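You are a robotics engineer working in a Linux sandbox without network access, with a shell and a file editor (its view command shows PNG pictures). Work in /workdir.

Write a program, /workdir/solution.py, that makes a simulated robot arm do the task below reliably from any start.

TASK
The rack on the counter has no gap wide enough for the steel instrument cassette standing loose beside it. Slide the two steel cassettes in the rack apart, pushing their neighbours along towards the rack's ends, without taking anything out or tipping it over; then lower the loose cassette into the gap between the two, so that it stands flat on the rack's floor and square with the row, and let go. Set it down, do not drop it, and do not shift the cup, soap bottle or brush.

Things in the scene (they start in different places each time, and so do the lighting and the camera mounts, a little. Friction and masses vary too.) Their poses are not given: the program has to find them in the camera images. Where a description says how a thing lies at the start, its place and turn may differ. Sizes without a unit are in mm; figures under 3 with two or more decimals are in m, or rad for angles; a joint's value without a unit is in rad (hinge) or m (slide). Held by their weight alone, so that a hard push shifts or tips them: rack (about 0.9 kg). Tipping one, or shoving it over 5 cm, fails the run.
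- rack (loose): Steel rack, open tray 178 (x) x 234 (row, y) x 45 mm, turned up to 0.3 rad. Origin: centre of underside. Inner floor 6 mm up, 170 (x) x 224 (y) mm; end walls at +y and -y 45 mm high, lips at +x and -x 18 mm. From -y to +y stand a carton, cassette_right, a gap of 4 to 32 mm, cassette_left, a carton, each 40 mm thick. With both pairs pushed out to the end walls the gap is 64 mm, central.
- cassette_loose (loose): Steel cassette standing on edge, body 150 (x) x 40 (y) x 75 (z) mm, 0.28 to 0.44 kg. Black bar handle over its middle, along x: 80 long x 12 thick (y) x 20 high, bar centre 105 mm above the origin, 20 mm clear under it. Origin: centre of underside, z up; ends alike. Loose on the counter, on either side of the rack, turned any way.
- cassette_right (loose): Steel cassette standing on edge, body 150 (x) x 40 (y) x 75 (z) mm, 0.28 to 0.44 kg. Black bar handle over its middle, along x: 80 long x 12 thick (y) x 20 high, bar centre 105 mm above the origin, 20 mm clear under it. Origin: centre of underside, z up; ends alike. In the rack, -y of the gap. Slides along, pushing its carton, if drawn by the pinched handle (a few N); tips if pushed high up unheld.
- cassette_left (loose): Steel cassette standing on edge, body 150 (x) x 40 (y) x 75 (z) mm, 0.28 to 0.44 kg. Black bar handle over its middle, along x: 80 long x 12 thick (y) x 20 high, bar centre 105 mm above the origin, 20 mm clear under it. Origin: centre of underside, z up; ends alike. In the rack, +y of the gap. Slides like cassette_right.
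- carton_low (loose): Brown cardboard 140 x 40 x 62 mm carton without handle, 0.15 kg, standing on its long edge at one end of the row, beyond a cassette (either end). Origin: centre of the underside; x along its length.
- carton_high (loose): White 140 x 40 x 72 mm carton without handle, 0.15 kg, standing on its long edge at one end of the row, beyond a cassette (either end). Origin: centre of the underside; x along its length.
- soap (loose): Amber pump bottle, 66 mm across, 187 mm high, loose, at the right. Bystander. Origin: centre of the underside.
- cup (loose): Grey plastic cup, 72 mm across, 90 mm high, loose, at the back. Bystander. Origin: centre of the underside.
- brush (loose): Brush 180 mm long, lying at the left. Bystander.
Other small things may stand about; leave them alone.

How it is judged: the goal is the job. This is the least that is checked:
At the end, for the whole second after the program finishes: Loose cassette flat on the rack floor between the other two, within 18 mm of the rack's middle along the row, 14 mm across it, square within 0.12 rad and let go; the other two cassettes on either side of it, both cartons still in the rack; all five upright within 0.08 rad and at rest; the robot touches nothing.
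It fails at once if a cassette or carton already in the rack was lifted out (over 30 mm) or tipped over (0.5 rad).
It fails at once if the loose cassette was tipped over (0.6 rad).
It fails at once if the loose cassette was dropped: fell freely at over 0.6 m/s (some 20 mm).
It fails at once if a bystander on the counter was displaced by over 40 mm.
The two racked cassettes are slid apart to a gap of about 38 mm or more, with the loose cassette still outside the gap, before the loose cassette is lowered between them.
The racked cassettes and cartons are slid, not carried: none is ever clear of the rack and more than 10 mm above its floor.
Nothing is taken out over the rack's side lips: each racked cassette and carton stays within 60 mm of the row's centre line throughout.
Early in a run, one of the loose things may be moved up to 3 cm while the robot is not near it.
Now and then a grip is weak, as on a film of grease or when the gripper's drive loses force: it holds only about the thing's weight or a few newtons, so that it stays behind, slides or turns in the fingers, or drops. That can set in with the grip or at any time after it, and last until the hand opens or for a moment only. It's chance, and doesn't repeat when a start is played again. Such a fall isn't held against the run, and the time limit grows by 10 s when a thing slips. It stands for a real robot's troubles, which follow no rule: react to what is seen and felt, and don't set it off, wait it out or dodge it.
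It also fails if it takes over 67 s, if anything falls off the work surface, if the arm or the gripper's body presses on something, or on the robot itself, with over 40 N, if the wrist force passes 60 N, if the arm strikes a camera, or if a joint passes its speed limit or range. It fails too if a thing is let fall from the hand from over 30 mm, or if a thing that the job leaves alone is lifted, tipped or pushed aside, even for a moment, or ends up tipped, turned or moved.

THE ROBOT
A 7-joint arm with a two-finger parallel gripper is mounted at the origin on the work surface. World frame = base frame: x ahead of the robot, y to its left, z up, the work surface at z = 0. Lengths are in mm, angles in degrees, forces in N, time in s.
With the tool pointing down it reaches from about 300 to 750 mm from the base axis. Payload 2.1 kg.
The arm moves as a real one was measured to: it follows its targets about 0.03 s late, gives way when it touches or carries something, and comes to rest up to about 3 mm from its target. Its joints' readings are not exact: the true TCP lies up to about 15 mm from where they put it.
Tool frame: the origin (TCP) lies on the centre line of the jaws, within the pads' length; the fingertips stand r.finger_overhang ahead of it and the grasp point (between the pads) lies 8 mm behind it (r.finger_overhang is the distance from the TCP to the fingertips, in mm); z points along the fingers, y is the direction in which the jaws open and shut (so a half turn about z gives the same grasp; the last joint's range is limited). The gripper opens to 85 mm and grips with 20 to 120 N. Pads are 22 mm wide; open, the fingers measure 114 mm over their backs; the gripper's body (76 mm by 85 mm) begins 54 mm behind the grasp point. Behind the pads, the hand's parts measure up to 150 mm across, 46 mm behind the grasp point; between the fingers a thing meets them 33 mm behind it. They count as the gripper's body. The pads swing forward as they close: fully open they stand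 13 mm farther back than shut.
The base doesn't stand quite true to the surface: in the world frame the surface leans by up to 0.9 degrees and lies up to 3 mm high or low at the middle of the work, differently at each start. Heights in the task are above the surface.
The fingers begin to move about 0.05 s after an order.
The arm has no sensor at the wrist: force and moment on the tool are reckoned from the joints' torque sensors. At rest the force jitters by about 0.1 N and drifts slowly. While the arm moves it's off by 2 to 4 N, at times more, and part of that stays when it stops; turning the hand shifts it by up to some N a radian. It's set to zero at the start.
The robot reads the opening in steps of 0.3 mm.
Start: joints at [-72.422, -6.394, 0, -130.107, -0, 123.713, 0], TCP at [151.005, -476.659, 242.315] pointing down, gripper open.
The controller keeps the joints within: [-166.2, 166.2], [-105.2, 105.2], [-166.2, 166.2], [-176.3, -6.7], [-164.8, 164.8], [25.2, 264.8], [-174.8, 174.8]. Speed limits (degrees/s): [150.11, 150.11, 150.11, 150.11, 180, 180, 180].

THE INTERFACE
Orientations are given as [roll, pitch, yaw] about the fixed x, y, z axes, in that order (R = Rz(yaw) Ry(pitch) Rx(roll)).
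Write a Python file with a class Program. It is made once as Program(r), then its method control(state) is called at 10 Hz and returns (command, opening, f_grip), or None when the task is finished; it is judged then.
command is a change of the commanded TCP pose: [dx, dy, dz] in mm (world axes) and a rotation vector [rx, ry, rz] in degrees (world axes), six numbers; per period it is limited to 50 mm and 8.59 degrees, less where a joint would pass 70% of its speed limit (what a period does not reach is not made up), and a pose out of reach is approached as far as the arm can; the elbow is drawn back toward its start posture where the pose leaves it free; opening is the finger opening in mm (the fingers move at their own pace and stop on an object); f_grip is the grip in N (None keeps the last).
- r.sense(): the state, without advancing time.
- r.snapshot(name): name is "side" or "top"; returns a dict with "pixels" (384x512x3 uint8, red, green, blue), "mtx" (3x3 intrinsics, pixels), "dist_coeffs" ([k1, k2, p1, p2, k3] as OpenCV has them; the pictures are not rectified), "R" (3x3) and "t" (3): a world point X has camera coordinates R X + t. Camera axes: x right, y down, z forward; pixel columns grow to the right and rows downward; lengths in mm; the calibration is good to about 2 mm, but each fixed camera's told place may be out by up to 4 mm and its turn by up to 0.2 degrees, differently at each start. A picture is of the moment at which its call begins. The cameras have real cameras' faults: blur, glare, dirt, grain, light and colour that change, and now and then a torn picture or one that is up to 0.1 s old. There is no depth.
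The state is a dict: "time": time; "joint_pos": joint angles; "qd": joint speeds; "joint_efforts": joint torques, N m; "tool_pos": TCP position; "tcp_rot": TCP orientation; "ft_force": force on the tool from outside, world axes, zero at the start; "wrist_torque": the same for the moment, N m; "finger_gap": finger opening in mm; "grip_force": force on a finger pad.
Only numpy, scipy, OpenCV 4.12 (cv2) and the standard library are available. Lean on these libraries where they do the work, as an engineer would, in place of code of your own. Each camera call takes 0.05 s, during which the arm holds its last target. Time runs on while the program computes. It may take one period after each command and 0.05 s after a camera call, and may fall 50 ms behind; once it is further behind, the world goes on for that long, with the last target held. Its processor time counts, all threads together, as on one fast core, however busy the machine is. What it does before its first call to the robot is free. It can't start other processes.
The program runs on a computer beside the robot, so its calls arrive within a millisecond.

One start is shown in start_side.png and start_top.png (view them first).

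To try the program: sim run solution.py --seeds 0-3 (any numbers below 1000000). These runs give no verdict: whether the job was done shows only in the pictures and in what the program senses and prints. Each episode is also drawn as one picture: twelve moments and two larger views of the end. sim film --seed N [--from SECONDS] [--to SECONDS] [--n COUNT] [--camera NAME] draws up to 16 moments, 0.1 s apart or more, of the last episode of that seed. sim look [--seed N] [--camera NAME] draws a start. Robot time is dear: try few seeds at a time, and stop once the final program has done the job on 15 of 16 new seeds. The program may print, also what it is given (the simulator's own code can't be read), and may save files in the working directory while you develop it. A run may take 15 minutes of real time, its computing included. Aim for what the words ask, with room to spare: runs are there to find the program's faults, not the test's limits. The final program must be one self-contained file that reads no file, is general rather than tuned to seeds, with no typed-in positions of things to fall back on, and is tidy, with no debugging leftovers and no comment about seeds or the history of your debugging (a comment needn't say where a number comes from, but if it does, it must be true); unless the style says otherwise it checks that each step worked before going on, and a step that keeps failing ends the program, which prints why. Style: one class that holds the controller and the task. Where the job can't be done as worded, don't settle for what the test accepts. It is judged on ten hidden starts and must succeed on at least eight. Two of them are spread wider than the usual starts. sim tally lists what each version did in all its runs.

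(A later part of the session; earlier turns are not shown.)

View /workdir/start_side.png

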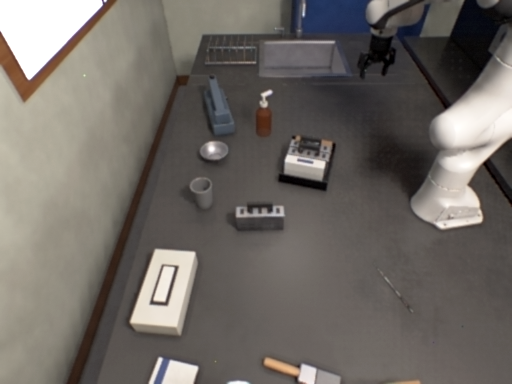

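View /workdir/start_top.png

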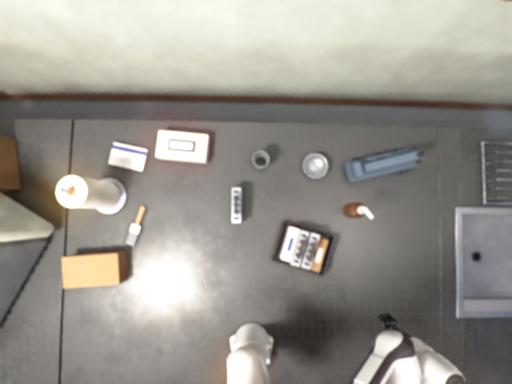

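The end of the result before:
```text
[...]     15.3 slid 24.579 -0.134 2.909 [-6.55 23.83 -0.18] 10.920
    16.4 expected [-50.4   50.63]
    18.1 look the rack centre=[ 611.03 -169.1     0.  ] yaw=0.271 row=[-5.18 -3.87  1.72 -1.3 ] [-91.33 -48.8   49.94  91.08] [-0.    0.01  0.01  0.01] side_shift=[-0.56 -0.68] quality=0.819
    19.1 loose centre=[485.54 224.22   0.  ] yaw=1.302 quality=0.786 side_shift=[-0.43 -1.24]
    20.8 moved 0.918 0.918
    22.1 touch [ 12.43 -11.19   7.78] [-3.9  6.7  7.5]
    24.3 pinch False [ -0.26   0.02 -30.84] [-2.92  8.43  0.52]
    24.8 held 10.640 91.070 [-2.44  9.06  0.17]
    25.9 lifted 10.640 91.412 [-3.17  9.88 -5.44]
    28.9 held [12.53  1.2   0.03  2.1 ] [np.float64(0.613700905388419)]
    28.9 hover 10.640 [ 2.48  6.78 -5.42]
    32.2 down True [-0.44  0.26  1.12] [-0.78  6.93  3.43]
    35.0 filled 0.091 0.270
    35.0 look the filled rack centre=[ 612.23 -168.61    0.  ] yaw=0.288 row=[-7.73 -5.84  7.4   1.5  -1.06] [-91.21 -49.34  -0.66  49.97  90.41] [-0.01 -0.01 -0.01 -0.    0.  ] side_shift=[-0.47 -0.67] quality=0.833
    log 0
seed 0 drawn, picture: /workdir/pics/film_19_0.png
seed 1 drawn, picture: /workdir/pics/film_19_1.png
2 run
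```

View /workdir/pics/film_19_0.png

```bash
cd /workdir; cat > vl.py <<'E'
import os; os.environ['OPENBLAS_NUM_THREADS']='1'
import pickle,sys
exec(open('part1.py').read()+open('part2.py').read())
DEBUG=lambda *a,**k:None
np.set_printoptions(precision=2,suppress=True,linewidth=200)
def show(v,shape,shift,c,half,k=4,edges=True):
    u=(project(v,[c])[0]).astype(int)-half
    im=cv2.resize(np.clip(v.image[u[1]:u[1]+2*half,u[0]:u[0]+2*half],0,255).astype(np.uint8),None,fx=4,fy=4,interpolation=cv2.INTER_CUBIC)
    L=draw(project(v,shape[0])+shift-u,shape[1],(2*half,2*half))
    im=cv2.resize(im,None,fx=k/4,fy=k/4);L=cv2.resize(L,im.shape[1::-1],interpolation=cv2.INTER_NEAREST)
    e=(L!=np.roll(L,1,0))|(L!=np.roll(L,1,1))
    if edges: im[e]=im[e]*.4+np.array([255,0,0])*.6
    return im[...,::-1]
def load(n): return pickle.load(open('logs/%03d.pkl'%n,'rb'))
def ev(L,name): return [e for e in L['ev'] if e[1][0]==name]
def trace(L,a,b):
    for s,c in L['st']:
        if a<=s['time']<=b: print('%.1f'%s['time'],s['tool_pos'],s['ft_force'],s['wrist_torque'],'%.1f %.1f'%(s['finger_gap'],s['grip_force']),None if c is None else c[0][:3])
if __name__=='__main__':
  T=[]
  for n in map(int,sys.argv[1:]):
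    L=load(n); _,a,k,st=ev(L,'hand')[-1]
    R=Rotation.from_euler('xyz',st['tcp_rot'],degrees=True).as_matrix()
    sh=moved(hand_shape(85),R,st['tool_pos']+a[1])
    row=[show(k['top'],sh,0,st['tool_pos'],36,6)]
    v=SimpleNamespace(image=128*(k['top'].image+8)/(k['background'].image+8),lens=k['top'].lens)
    row.append(show(v,sh,0,st['tool_pos'],36,6))
    h=ev(L,'hover')
    if h:
      k=h[-1][2]; m=[e for e in ev(L,'held') if e[2]][-1][2]['model']
      row+=[show(k['side'],*m,k['grip']-40*UP,54,4,e) for e in(0,1)]
    else: row+=[row[0]*0]*2
    T.append(np.hstack(row))
  cv2.imwrite('v.png',np.vstack(T))
E
python3 vl.py 0 1; python3 -c "
from vl import *
L=load(1);trace(L,7,15);trace(L,28,36)"
```

View /workdir/v.png

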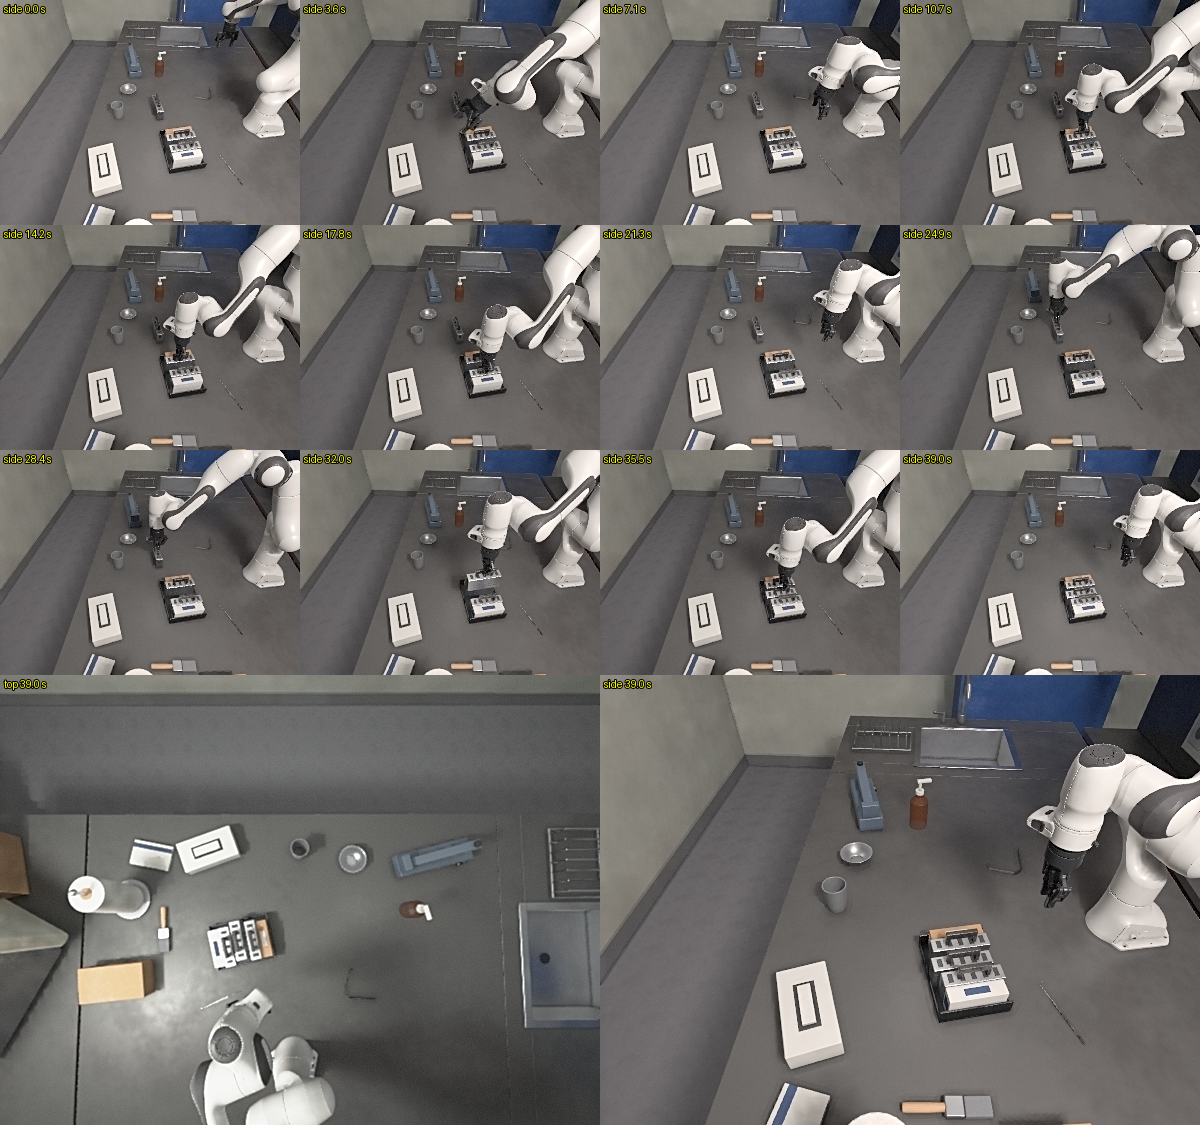

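```text
7.0 [330.31 143.32 228.72] [-6.93 -2.5   0.43] [-0.4   1.36  0.29] 85.1 0.0 [-22.6   -8.39   2.23]
7.1 [305.49 134.41 231.72] [-6.79 -1.67 -1.44] [-0.35  1.3   0.28] 85.1 0.0 [-14.51  -5.39   1.43]
7.2 [288.22 128.26 233.89] [-4.85 -2.36 -2.64] [-0.52  0.93  0.17] 85.1 0.0 [-5.   -1.86  0.49]
7.3 [280.49 125.26 235.06] [-7.05 -3.25 -1.17] [-0.57  1.25  0.28] 85.1 0.0 [0. 0. 0.]
7.4 [279.64 124.9  235.19] [-5.53 -2.85 -1.07] [-0.53  1.04  0.23] 85.1 0.0 [0. 0. 0.]
8.5 [279.64 124.9  235.19] [-4.83 -2.32 -1.04] [-0.41  0.91  0.2 ] 85.1 0.0 [ 4.51  1.2  -1.99]
8.6 [280.64 124.97 234.71] [-7.16 -2.89 -1.42] [-0.52  1.26  0.27] 79.5 0.0 [13.09  3.48 -5.77]
8.7 [288.62 127.59 231.08] [-9.81 -3.35  0.63] [-0.52  1.61  0.34] 65.8 0.0 [20.39  5.43 -8.98]
8.8 [306.46 132.97 222.5 ] [-10.12  -2.66  -0.46] [-0.48  1.72  0.38] 51.2 0.0 [ 25.7    6.84 -11.32]
8.9 [331.95 138.71 211.13] [-9.48 -3.33 -0.1 ] [-0.54  1.66  0.4 ] 35.6 0.0 [ 28.49   7.58 -12.54]
9.0 [360.87 146.   198.64] [-8.24 -3.46  0.26] [-0.5   1.48  0.37] 19.6 0.0 [ 28.49   7.58 -12.54]
9.1 [389.31 153.43 185.81] [-8.02 -3.13 -1.05] [-0.53  1.46  0.38] 5.6 0.0 [ 25.7    6.84 -11.32]
9.2 [415.74 160.87 173.94] [-8.19 -6.52 -0.55] [-1.08  1.51  0.37] 5.0 0.0 [20.39  5.43 -8.98]
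9.3 [438.31 166.24 164.45] [-6.14 -4.92 -2.46] [-0.88  1.19  0.31] 5.0 0.0 [13.09  3.48 -5.77]
9.4 [454.83 169.89 158.43] [-9.15 -4.01 -1.11] [-0.67  1.69  0.47] 5.0 0.0 [ 4.51  1.2  -1.99]
9.5 [463.11 171.64 155.56] [-6.55 -4.47 -1.72] [-0.77  1.27  0.36] 5.0 0.0 [0. 0. 0.]
9.6 [464.07 172.71 154.57] [-9.   -4.55  0.1 ] [-0.72  1.63  0.44] 5.0 0.0 [0. 0. 0.]
9.7 [463.6  174.01 154.66] [-8.45 -6.31 -0.4 ] [-1.11  1.51  0.39] 5.0 0.0 [0. 0. 0.]
9.9 [463.72 173.29 154.67] [-7.84 -5.74  1.08] [-0.9   1.42  0.37] 5.0 0.0 [-0.  -0.  -2.2]
10.0 [463.4  173.87 153.95] [-8.75 -4.07  0.26] [-0.68  1.56  0.41] 5.0 0.0 [-0.  -0.  -2.2]
10.1 [462.98 174.06 151.31] [-6.36 -3.    0.55] [-0.47  1.14  0.29] 5.0 0.0 [-0.  -0.  -2.2]
10.2 [463.18 173.07 148.82] [-7.18 -4.11  0.16] [-0.64  1.3   0.33] 5.0 0.0 [-0.  -0.  -2.2]
10.3 [463.26 173.28 146.8 ] [-7.96 -4.38  0.89] [-0.66  1.44  0.38] 5.0 0.0 [-0.  -0.  -2.2]
10.4 [463.18 173.68 144.63] [-7.69 -3.07  0.07] [-0.5   1.38  0.36] 5.0 0.0 [-0.  -0.  -2.2]
10.5 [463.16 173.49 142.31] [-8.36 -3.73  0.42] [-0.58  1.5   0.39] 5.0 0.0 [-0.  -0.  -2.2]
10.6 [463.23 173.28 140.11] [-6.64 -4.96  0.94] [-0.76  1.21  0.31] 5.0 0.0 [-0.  -0.  -2.2]
10.7 [463.76 173.46 139.35] [-11.43  -5.19  10.23] [-1.09  2.46  0.36] 5.0 4.3 [0.  0.  2.5]
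10.8 [463.86 173.47 139.73] [-7.85 -3.37  1.62] [-0.45  1.44  0.38] 5.0 0.0 [0. 0. 5.]
10.9 [463.89 173.58 141.85] [-8.18 -3.58 -3.05] [-0.68  1.46  0.37] 5.0 0.0 [0.  0.  2.5]
11.0 [464.06 174.89 146.26] [-7.82 -4.42 -1.26] [-0.82  1.4   0.35] 5.0 0.0 [-0.04 -0.94  1.09]
11.1 [463.71 173.15 148.32] [-8.76 -3.78 -0.76] [-0.63  1.56  0.42] 10.9 0.0 [0. 0. 0.]
11.2 [463.63 171.14 147.92] [-8.47 -4.31 -2.  ] [-0.75  1.54  0.42] 25.8 0.0 [0. 0. 0.]
11.3 [462.91 172.3  147.24] [-9.13 -3.1  -1.91] [-0.59  1.62  0.42] 40.9 0.0 [1.1  1.65 0.11]
11.4 [463.65 173.88 147.53] [-8.11 -4.13 -1.48] [-0.75  1.44  0.36] 45.9 0.0 [0. 0. 0.]
11.5 [464.58 174.11 147.71] [-7.48 -3.58 -0.91] [-0.61  1.36  0.36] 45.9 0.0 [0. 0. 0.]
11.6 [464.6  173.73 147.59] [-8.16 -3.36 -0.51] [-0.54  1.46  0.39] 45.9 0.0 [0. 0. 0.]
11.7 [464.49 174.02 147.67] [-7.06 -4.06 -0.7 ] [-0.69  1.28  0.34] 45.9 0.0 [0. 0. 0.]
11.8 [464.43 174.   147.59] [-6.82 -4.15 -1.09] [-0.71  1.23  0.32] 45.9 0.0 [0. 0. 0.]
11.9 [464.43 173.91 147.49] [-5.98 -3.67 -1.04] [-0.64  1.09  0.28] 45.9 0.0 [-0.   -0.   -4.02]
12.0 [464.42 173.91 146.7 ] [-7.06 -4.17 -0.71] [-0.73  1.28  0.33] 45.9 0.0 [-0.   -0.   -4.02]
12.1 [463.95 173.53 143.14] [-7.06 -4.43  0.2 ] [-0.71  1.27  0.33] 45.9 0.0 [-0.   -0.   -4.02]
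12.2 [463.88 173.42 137.9 ] [-8.26 -3.19  1.63] [-0.41  1.47  0.38] 45.9 0.0 [-0.   -0.   -4.02]
12.3 [464.06 173.78 133.53] [-8.37 -2.86  1.77] [-0.37  1.5   0.4 ] 45.9 0.0 [-0.   -0.   -4.02]
12.4 [464.12 173.83 130.  ] [-6.84 -2.74 -0.28] [-0.45  1.23  0.33] 45.9 0.0 [-0.   -0.   -4.02]
12.5 [464.12 173.48 126.23] [-7.19 -3.84  0.69] [-0.57  1.29  0.34] 45.9 0.0 [-0.   -0.   -4.02]
12.6 [464.09 173.45 122.04] [-7.75 -3.36  0.55] [-0.5   1.39  0.37] 45.9 0.0 [-0.   -0.   -4.02]
12.7 [464.09 173.67 117.86] [-7.13 -2.67  0.86] [-0.38  1.29  0.33] 45.9 0.0 [0. 0. 0.]
12.8 [464.23 173.8  115.23] [-6.57 -3.95 -0.  ] [-0.59  1.19  0.31] 45.9 0.0 [0. 0. 0.]
12.9 [464.46 174.17 115.05] [-7.11 -5.09  0.62] [-0.79  1.28  0.34] 40.0 0.0 [0. 0. 0.]
13.0 [464.64 173.98 115.21] [-6.61 -5.09  0.56] [-0.8   1.2   0.32] 25.2 0.0 [0. 0. 0.]
13.1 [464.92 173.47 115.44] [-5.85 -5.72 -3.5 ] [-1.27  1.01  0.31] 10.9 60.9 [0. 0. 0.]
13.2 [464.9  173.46 115.39] [-7.56 -5.49  0.76] [-1.01  1.35  0.34] 10.9 62.1 [ 0.71 -2.91 -0.  ]
13.3 [465.09 172.87 115.37] [-10.    -2.59  -0.09] [-0.05  1.82  0.44] 10.9 61.9 [ 0.71 -2.91 -0.  ]
13.4 [465.73 170.92 115.37] [-10.49   0.02  -1.16] [0.33 1.88 0.47] 10.9 61.9 [ 0.71 -2.91 -0.  ]
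13.5 [466.65 167.48 115.37] [-7.96  0.25 -1.97] [0.44 1.43 0.35] 10.9 61.9 [ 0.71 -2.91 -0.  ]
13.6 [467.34 164.44 115.37] [-8.25 -3.56 -2.7 ] [-0.25  1.48  0.36] 10.9 61.9 [ 0.71 -2.91 -0.  ]
13.7 [467.96 161.81 115.38] [-6.69 -1.32 -1.83] [0.17 1.22 0.29] 10.9 61.9 [ 0.52 -2.13 -0.  ]
13.8 [468.6  159.33 115.38] [-8.55 -1.1  -1.08] [0.24 1.54 0.38] 10.9 61.9 [ 0.22 -0.89 -0.  ]
13.9 [469.   157.77 115.4 ] [-10.34  -0.57  -1.33] [0.32 1.84 0.47] 10.9 61.9 [0. 0. 0.]
14.0 [469.03 157.29 115.22] [-9.33 -1.48 -0.52] [-0.23  1.65  0.44] 16.8 0.0 [0. 0. 0.]
14.1 [469.35 156.42 115.23] [-8.74 -1.8  -0.57] [-0.28  1.57  0.42] 31.6 0.0 [0. 0. 0.]
14.2 [469.41 156.5  115.46] [-9.05 -2.55  0.01] [-0.39  1.62  0.43] 45.4 0.0 [0. 0. 0.]
14.3 [469.28 156.83 115.43] [-8.8  -3.03 -0.56] [-0.51  1.56  0.42] 45.9 0.0 [0. 0. 0.]
14.4 [469.22 156.8  115.27] [-8.28 -3.56 -0.46] [-0.6   1.48  0.4 ] 45.9 0.0 [0.   0.   3.73]
14.5 [469.78 156.81 116.57] [-9.53 -3.82 -2.35] [-0.69  1.7   0.46] 45.9 0.0 [0.   0.   9.77]
14.6 [470.01 157.17 122.92] [-7.38 -4.39 -4.48] [-0.85  1.32  0.35] 45.9 0.0 [ 0.    0.   12.08]
14.7 [469.92 157.52 136.14] [-6.87 -4.34 -2.2 ] [-0.8   1.24  0.33] 45.9 0.0 [0.   0.   9.77]
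14.8 [469.82 157.23 150.  ] [-8.15 -3.4  -1.21] [-0.65  1.46  0.4 ] 45.9 0.0 [0.   0.   3.73]
14.9 [469.26 156.66 156.56] [-7.16 -3.34 -1.46] [-0.64  1.28  0.35] 45.9 0.0 [0. 0. 0.]
28.0 [588.51 -85.9  104.38] [-1.46  0.95  0.32] [0.18 0.21 0.05] 44.2 0.0 [0. 0. 0.]
28.1 [588.6  -85.9  104.54] [-1.46  0.99  0.31] [0.18 0.2  0.05] 29.1 0.0 [0. 0. 0.]
28.2 [588.58 -86.01 104.56] [-2.5  0.8  0.4] [0.14 0.49 0.04] 14.3 0.3 [0. 0. 0.]
28.3 [588.56 -86.08 104.48] [-1.2   0.87 -0.68] [0.15 0.14 0.05] 10.6 90.4 [0. 0. 0.]
28.4 [588.56 -86.08 104.47] [-0.94  0.86  0.4 ] [0.14 0.11 0.04] 10.6 90.4 [0.   0.   4.28]
28.5 [588.66 -85.99 104.92] [-0.27  0.13 -3.75] [0.05 0.01 0.01] 10.6 90.1 [ 0.    0.   12.32]
28.6 [589.07 -85.85 111.16] [ 0.44  0.77 -6.45] [ 0.16 -0.08  0.03] 10.6 90.0 [ 0.    0.   18.87]
28.7 [589.84 -85.92 129.71] [ 1.45 -0.05 -7.31] [ 0.02 -0.13 -0.  ] 10.6 90.0 [ 0.    0.   23.15]
28.8 [589.76 -85.91 155.62] [-1.94  0.98 -6.4 ] [0.22 0.47 0.05] 10.6 90.0 [ 0.    0.   24.64]
28.9 [589.15 -85.79 181.27] [ 0.66  0.9  -5.15] [ 0.19 -0.02  0.04] 10.6 90.0 [ 0.    0.   23.15]
29.0 [589.03 -85.7  204.45] [-0.13  1.79 -5.88] [0.33 0.16 0.08] 10.6 90.0 [ 0.    0.   18.87]
29.1 [589.07 -85.69 224.87] [-0.75  0.99 -3.05] [0.19 0.14 0.04] 10.6 90.0 [ 0.    0.   12.32]
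29.2 [588.78 -85.68 240.  ] [-0.6   1.16 -4.62] [0.23 0.21 0.07] 10.6 90.0 [0.   0.   4.28]
29.3 [588.49 -85.65 246.7 ] [-0.25  0.77 -3.57] [0.15 0.1  0.02] 10.6 90.0 [0. 0. 0.]
29.4 [588.07 -85.61 246.21] [ 0.25  0.27 -4.69] [ 0.08 -0.    0.01] 10.6 90.0 [-1.1   2.52  0.  ]
29.5 [587.31 -84.53 244.73] [-1.63 -0.31 -3.13] [-0.03  0.22  0.  ] 10.6 90.0 [-3.26  7.49  0.  ]
29.6 [586.47 -79.29 244.24] [ 2.02 -1.7  -4.85] [-0.24 -0.31 -0.04] 10.6 90.0 [-5.31 12.2   0.01]
29.7 [582.09 -68.11 244.53] [-0.31 -0.43 -3.88] [-0.    0.06  0.03] 10.6 89.9 [-7.19 16.49  0.01]
29.8 [574.87 -51.6  245.25] [-2.   -0.88 -4.35] [-0.12  0.39  0.01] 10.6 89.9 [-8.81 20.22  0.01]
29.9 [566.27 -31.58 245.54] [-0.8  -1.21 -3.26] [-0.14  0.14 -0.01] 10.6 89.9 [-10.14  23.26   0.01]
30.0 [556.46  -8.97 245.3 ] [-2.08 -1.48 -4.06] [-0.2   0.39  0.01] 10.6 89.9 [-11.12  25.51   0.01]
30.1 [545.48  16.07 245.22] [-3.15  0.5  -3.65] [0.17 0.56 0.11] 10.6 89.9 [-11.72  26.89   0.01]
30.2 [533.58  42.73 245.43] [-3.72 -0.97 -4.23] [-0.1   0.7   0.09] 10.6 89.9 [-11.92  27.36   0.01]
30.3 [521.33  70.09 245.53] [-5.48 -1.78 -3.46] [-0.24  0.97  0.14] 10.6 89.9 [-11.72  26.89   0.01]
30.4 [509.26  97.27 245.42] [-4.96 -3.35 -3.05] [-0.49  0.89  0.11] 10.6 89.9 [-11.12  25.51   0.01]
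30.5 [497.77 123.14 245.33] [-6.14 -3.96 -2.98] [-0.6   1.09  0.18] 10.6 89.9 [-10.14  23.26   0.01]
30.6 [487.17 147.03 245.31] [-6.48 -3.75 -3.1 ] [-0.58  1.15  0.23] 10.6 89.9 [-8.81 20.22  0.01]
30.7 [477.86 167.98 245.3 ] [-7.19 -3.23 -4.77] [-0.59  1.28  0.29] 10.6 89.9 [-7.19 16.49  0.01]
30.8 [470.23 185.26 245.24] [-7.22 -3.5  -2.33] [-0.52  1.28  0.31] 10.6 89.9 [-5.31 12.2   0.01]
30.9 [464.51 198.35 245.18] [-8.35 -4.57 -3.58] [-0.77  1.47  0.38] 10.6 89.9 [-3.26  7.49  0.  ]
31.0 [460.8  206.84 245.17] [-6.64 -4.77 -3.42] [-0.83  1.18  0.31] 10.6 89.9 [-1.1   2.52  0.  ]
31.1 [459.09 210.64 245.18] [-7.29 -4.27 -3.28] [-0.72  1.29  0.33] 10.6 89.9 [0. 0. 0.]
31.2 [459.18 210.47 245.24] [-6.17 -4.81 -3.94] [-0.83  1.1   0.29] 10.6 89.9 [0. 0. 0.]
31.3 [459.72 209.27 245.3 ] [-5.96 -4.36 -4.48] [-0.76  1.08  0.3 ] 10.6 89.9 [-0.88  1.65  1.05]
31.4 [459.33 210.18 245.46] [-6.73 -4.34 -5.08] [-0.78  1.22  0.34] 10.6 89.9 [0. 0. 0.]
31.5 [458.54 212.14 246.06] [-8.11 -3.45 -3.1 ] [-0.57  1.43  0.38] 10.6 89.9 [0. 0. 0.]
31.6 [458.71 211.85 246.28] [-8.35 -4.75 -2.98] [-0.77  1.49  0.41] 10.6 89.9 [0. 0. 0.]
32.0 [458.79 211.53 246.25] [-6.36 -3.97 -3.51] [-0.66  1.14  0.32] 10.6 89.9 [-0.   -0.   -6.72]
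32.1 [457.96 211.18 244.31] [-6.69 -3.75 -2.16] [-0.63  1.19  0.34] 10.6 89.9 [-0.   -0.   -6.72]
32.2 [456.98 211.17 236.66] [-8.52 -2.86 -2.61] [-0.46  1.5   0.41] 10.6 89.9 [-0.   -0.   -6.72]
32.3 [457.18 211.5  227.6 ] [-6.83 -2.85 -3.2 ] [-0.43  1.22  0.34] 10.6 89.9 [-0.   -0.   -6.72]
32.4 [457.73 211.5  221.09] [-6.74 -2.67 -3.53] [-0.46  1.19  0.33] 10.6 89.9 [-0.   -0.   -6.72]
32.5 [457.55 211.43 215.56] [-8.39 -3.97 -2.9 ] [-0.66  1.48  0.41] 10.6 89.9 [-0.   -0.   -6.72]
32.6 [457.21 211.44 208.93] [-8.03 -5.8  -1.76] [-0.91  1.41  0.39] 10.6 89.9 [-0.   -0.   -6.72]
32.7 [457.28 211.45 201.66] [-7.03 -2.43 -2.36] [-0.35  1.25  0.34] 10.6 89.9 [-0.   -0.   -6.72]
32.8 [457.45 211.42 194.85] [-8.44 -4.18 -2.67] [-0.66  1.5   0.42] 10.6 89.9 [-0.   -0.   -6.72]
32.9 [457.41 211.41 188.42] [-8.56 -4.24 -1.63] [-0.62  1.5   0.42] 10.6 89.9 [-0.   -0.   -6.72]
33.0 [457.31 211.43 181.83] [-7.03 -2.53 -1.34] [-0.32  1.25  0.35] 10.6 89.9 [-0.   -0.   -6.72]
33.1 [457.3  211.42 175.01] [-8.41 -3.03 -1.79] [-0.43  1.48  0.41] 10.6 89.9 [-0.   -0.   -6.72]
33.2 [457.34 211.39 168.24] [-8.19 -4.25 -1.73] [-0.63  1.45  0.4 ] 10.6 89.9 [-0.   -0.   -6.72]
33.3 [457.34 211.39 161.6 ] [-5.94 -3.3  -1.61] [-0.46  1.07  0.29] 10.6 89.9 [-0.   -0.   -6.72]
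33.4 [457.31 211.4  154.95] [-7.27 -3.79 -2.18] [-0.57  1.3   0.35] 10.6 89.9 [-0.   -0.   -6.72]
33.5 [457.29 211.4  148.23] [-8.17 -2.23 -3.21] [-0.36  1.44  0.4 ] 10.6 89.9 [-0.   -0.   -6.72]
33.6 [457.3  211.39 141.51] [-6.58 -4.83 -2.29] [-0.74  1.18  0.33] 10.6 89.9 [-0.   -0.   -6.72]
33.7 [457.3  211.38 134.82] [-6.99 -2.88 -1.95] [-0.42  1.25  0.35] 10.6 89.9 [-0.   -0.   -6.72]
33.8 [457.29 211.38 128.14] [-7.02 -4.12 -1.65] [-0.61  1.26  0.33] 10.6 89.9 [0. 0. 0.]
33.9 [457.46 211.45 123.73] [-8.28 -5.38 -1.86] [-0.76  1.5   0.4 ] 10.6 89.9 [-0. -0. -2.]
34.0 [457.57 211.5  123.79] [-8.73 -5.51 -2.2 ] [-0.92  1.71  0.39] 10.6 89.9 [-0. -0. -2.]
34.1 [457.31 211.44 123.4 ] [-8.27 -4.55 -1.47] [-0.69  1.5   0.39] 10.6 89.9 [-0. -0. -2.]
34.2 [457.28 211.38 121.68] [-7.93 -3.98 -2.64] [-0.65  1.42  0.38] 10.6 89.9 [-0. -0. -2.]
34.3 [457.33 211.38 118.92] [-7.32 -3.33 -1.96] [-0.48  1.34  0.35] 10.6 89.9 [-0. -0. -2.]
34.4 [457.35 211.42 116.67] [-6.79 -4.69 -3.27] [-0.79  1.27  0.31] 10.6 89.9 [-0. -0. -2.]
34.5 [457.31 211.44 115.05] [-7.7  -4.49 -0.88] [-0.65  1.42  0.35] 10.6 89.9 [-0. -0. -2.]
34.6 [457.28 211.42 113.24] [-7.31 -3.21 -1.67] [-0.47  1.34  0.34] 10.6 89.9 [-0. -0. -2.]
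34.7 [457.03 211.41 112.74] [-11.86  -4.03   7.39] [-0.57  2.37  0.36] 10.6 91.0 [0. 0. 0.]
34.8 [457.36 211.55 112.55] [-7.44 -3.88  2.11] [-0.55  1.31  0.36] 16.5 0.0 [0. 0. 0.]
34.9 [458.15 211.66 111.78] [-7.71 -3.99  0.11] [-0.63  1.37  0.39] 31.4 0.0 [0. 0. 0.]
35.0 [458.08 211.57 111.51] [-6.91 -3.49 -0.34] [-0.58  1.23  0.33] 36.1 0.0 [0. 0. 0.]
35.1 [458.04 211.65 111.5 ] [-6.77 -3.56 -0.72] [-0.61  1.22  0.33] 36.1 0.0 [0.   0.   4.09]
35.2 [458.74 211.91 112.37] [-8.53 -3.81 -1.61] [-0.67  1.52  0.41] 36.1 0.0 [ 0.    0.   10.71]
35.3 [459.81 212.12 118.82] [-8.39 -3.72 -2.88] [-0.67  1.5   0.41] 36.1 0.0 [ 0.    0.   13.24]
35.4 [460.14 211.93 133.67] [-8.32 -4.88 -3.22] [-0.94  1.5   0.41] 36.1 0.0 [ 0.    0.   10.71]
35.5 [459.69 211.61 149.23] [-7.55 -4.01  0.23] [-0.7   1.35  0.36] 36.1 0.0 [0.   0.   4.09]
35.6 [458.86 211.38 156.28] [-8.23 -4.2  -0.91] [-0.8   1.45  0.39] 36.1 0.0 [0. 0. 0.]
35.7 [458.36 211.1  155.31] [-8.47 -3.32 -0.38] [-0.54  1.51  0.4 ] 36.1 0.0 [0.   0.   4.85]
35.8 [458.64 211.09 155.28] [-10.25  -4.38  -1.42] [-0.72  1.82  0.48] 36.1 0.0 [0.   0.   4.85]
35.9 [459.95 211.7  160.39] [-7.3  -3.83 -0.84] [-0.65  1.33  0.36] 36.1 0.0 [0. 0. 0.]
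36.0 [459.33 211.51 165.34] [-7.39 -3.54  1.45] [-0.57  1.32  0.35] 36.1 0.0 [-4.44 -2.11  1.7 ]
```

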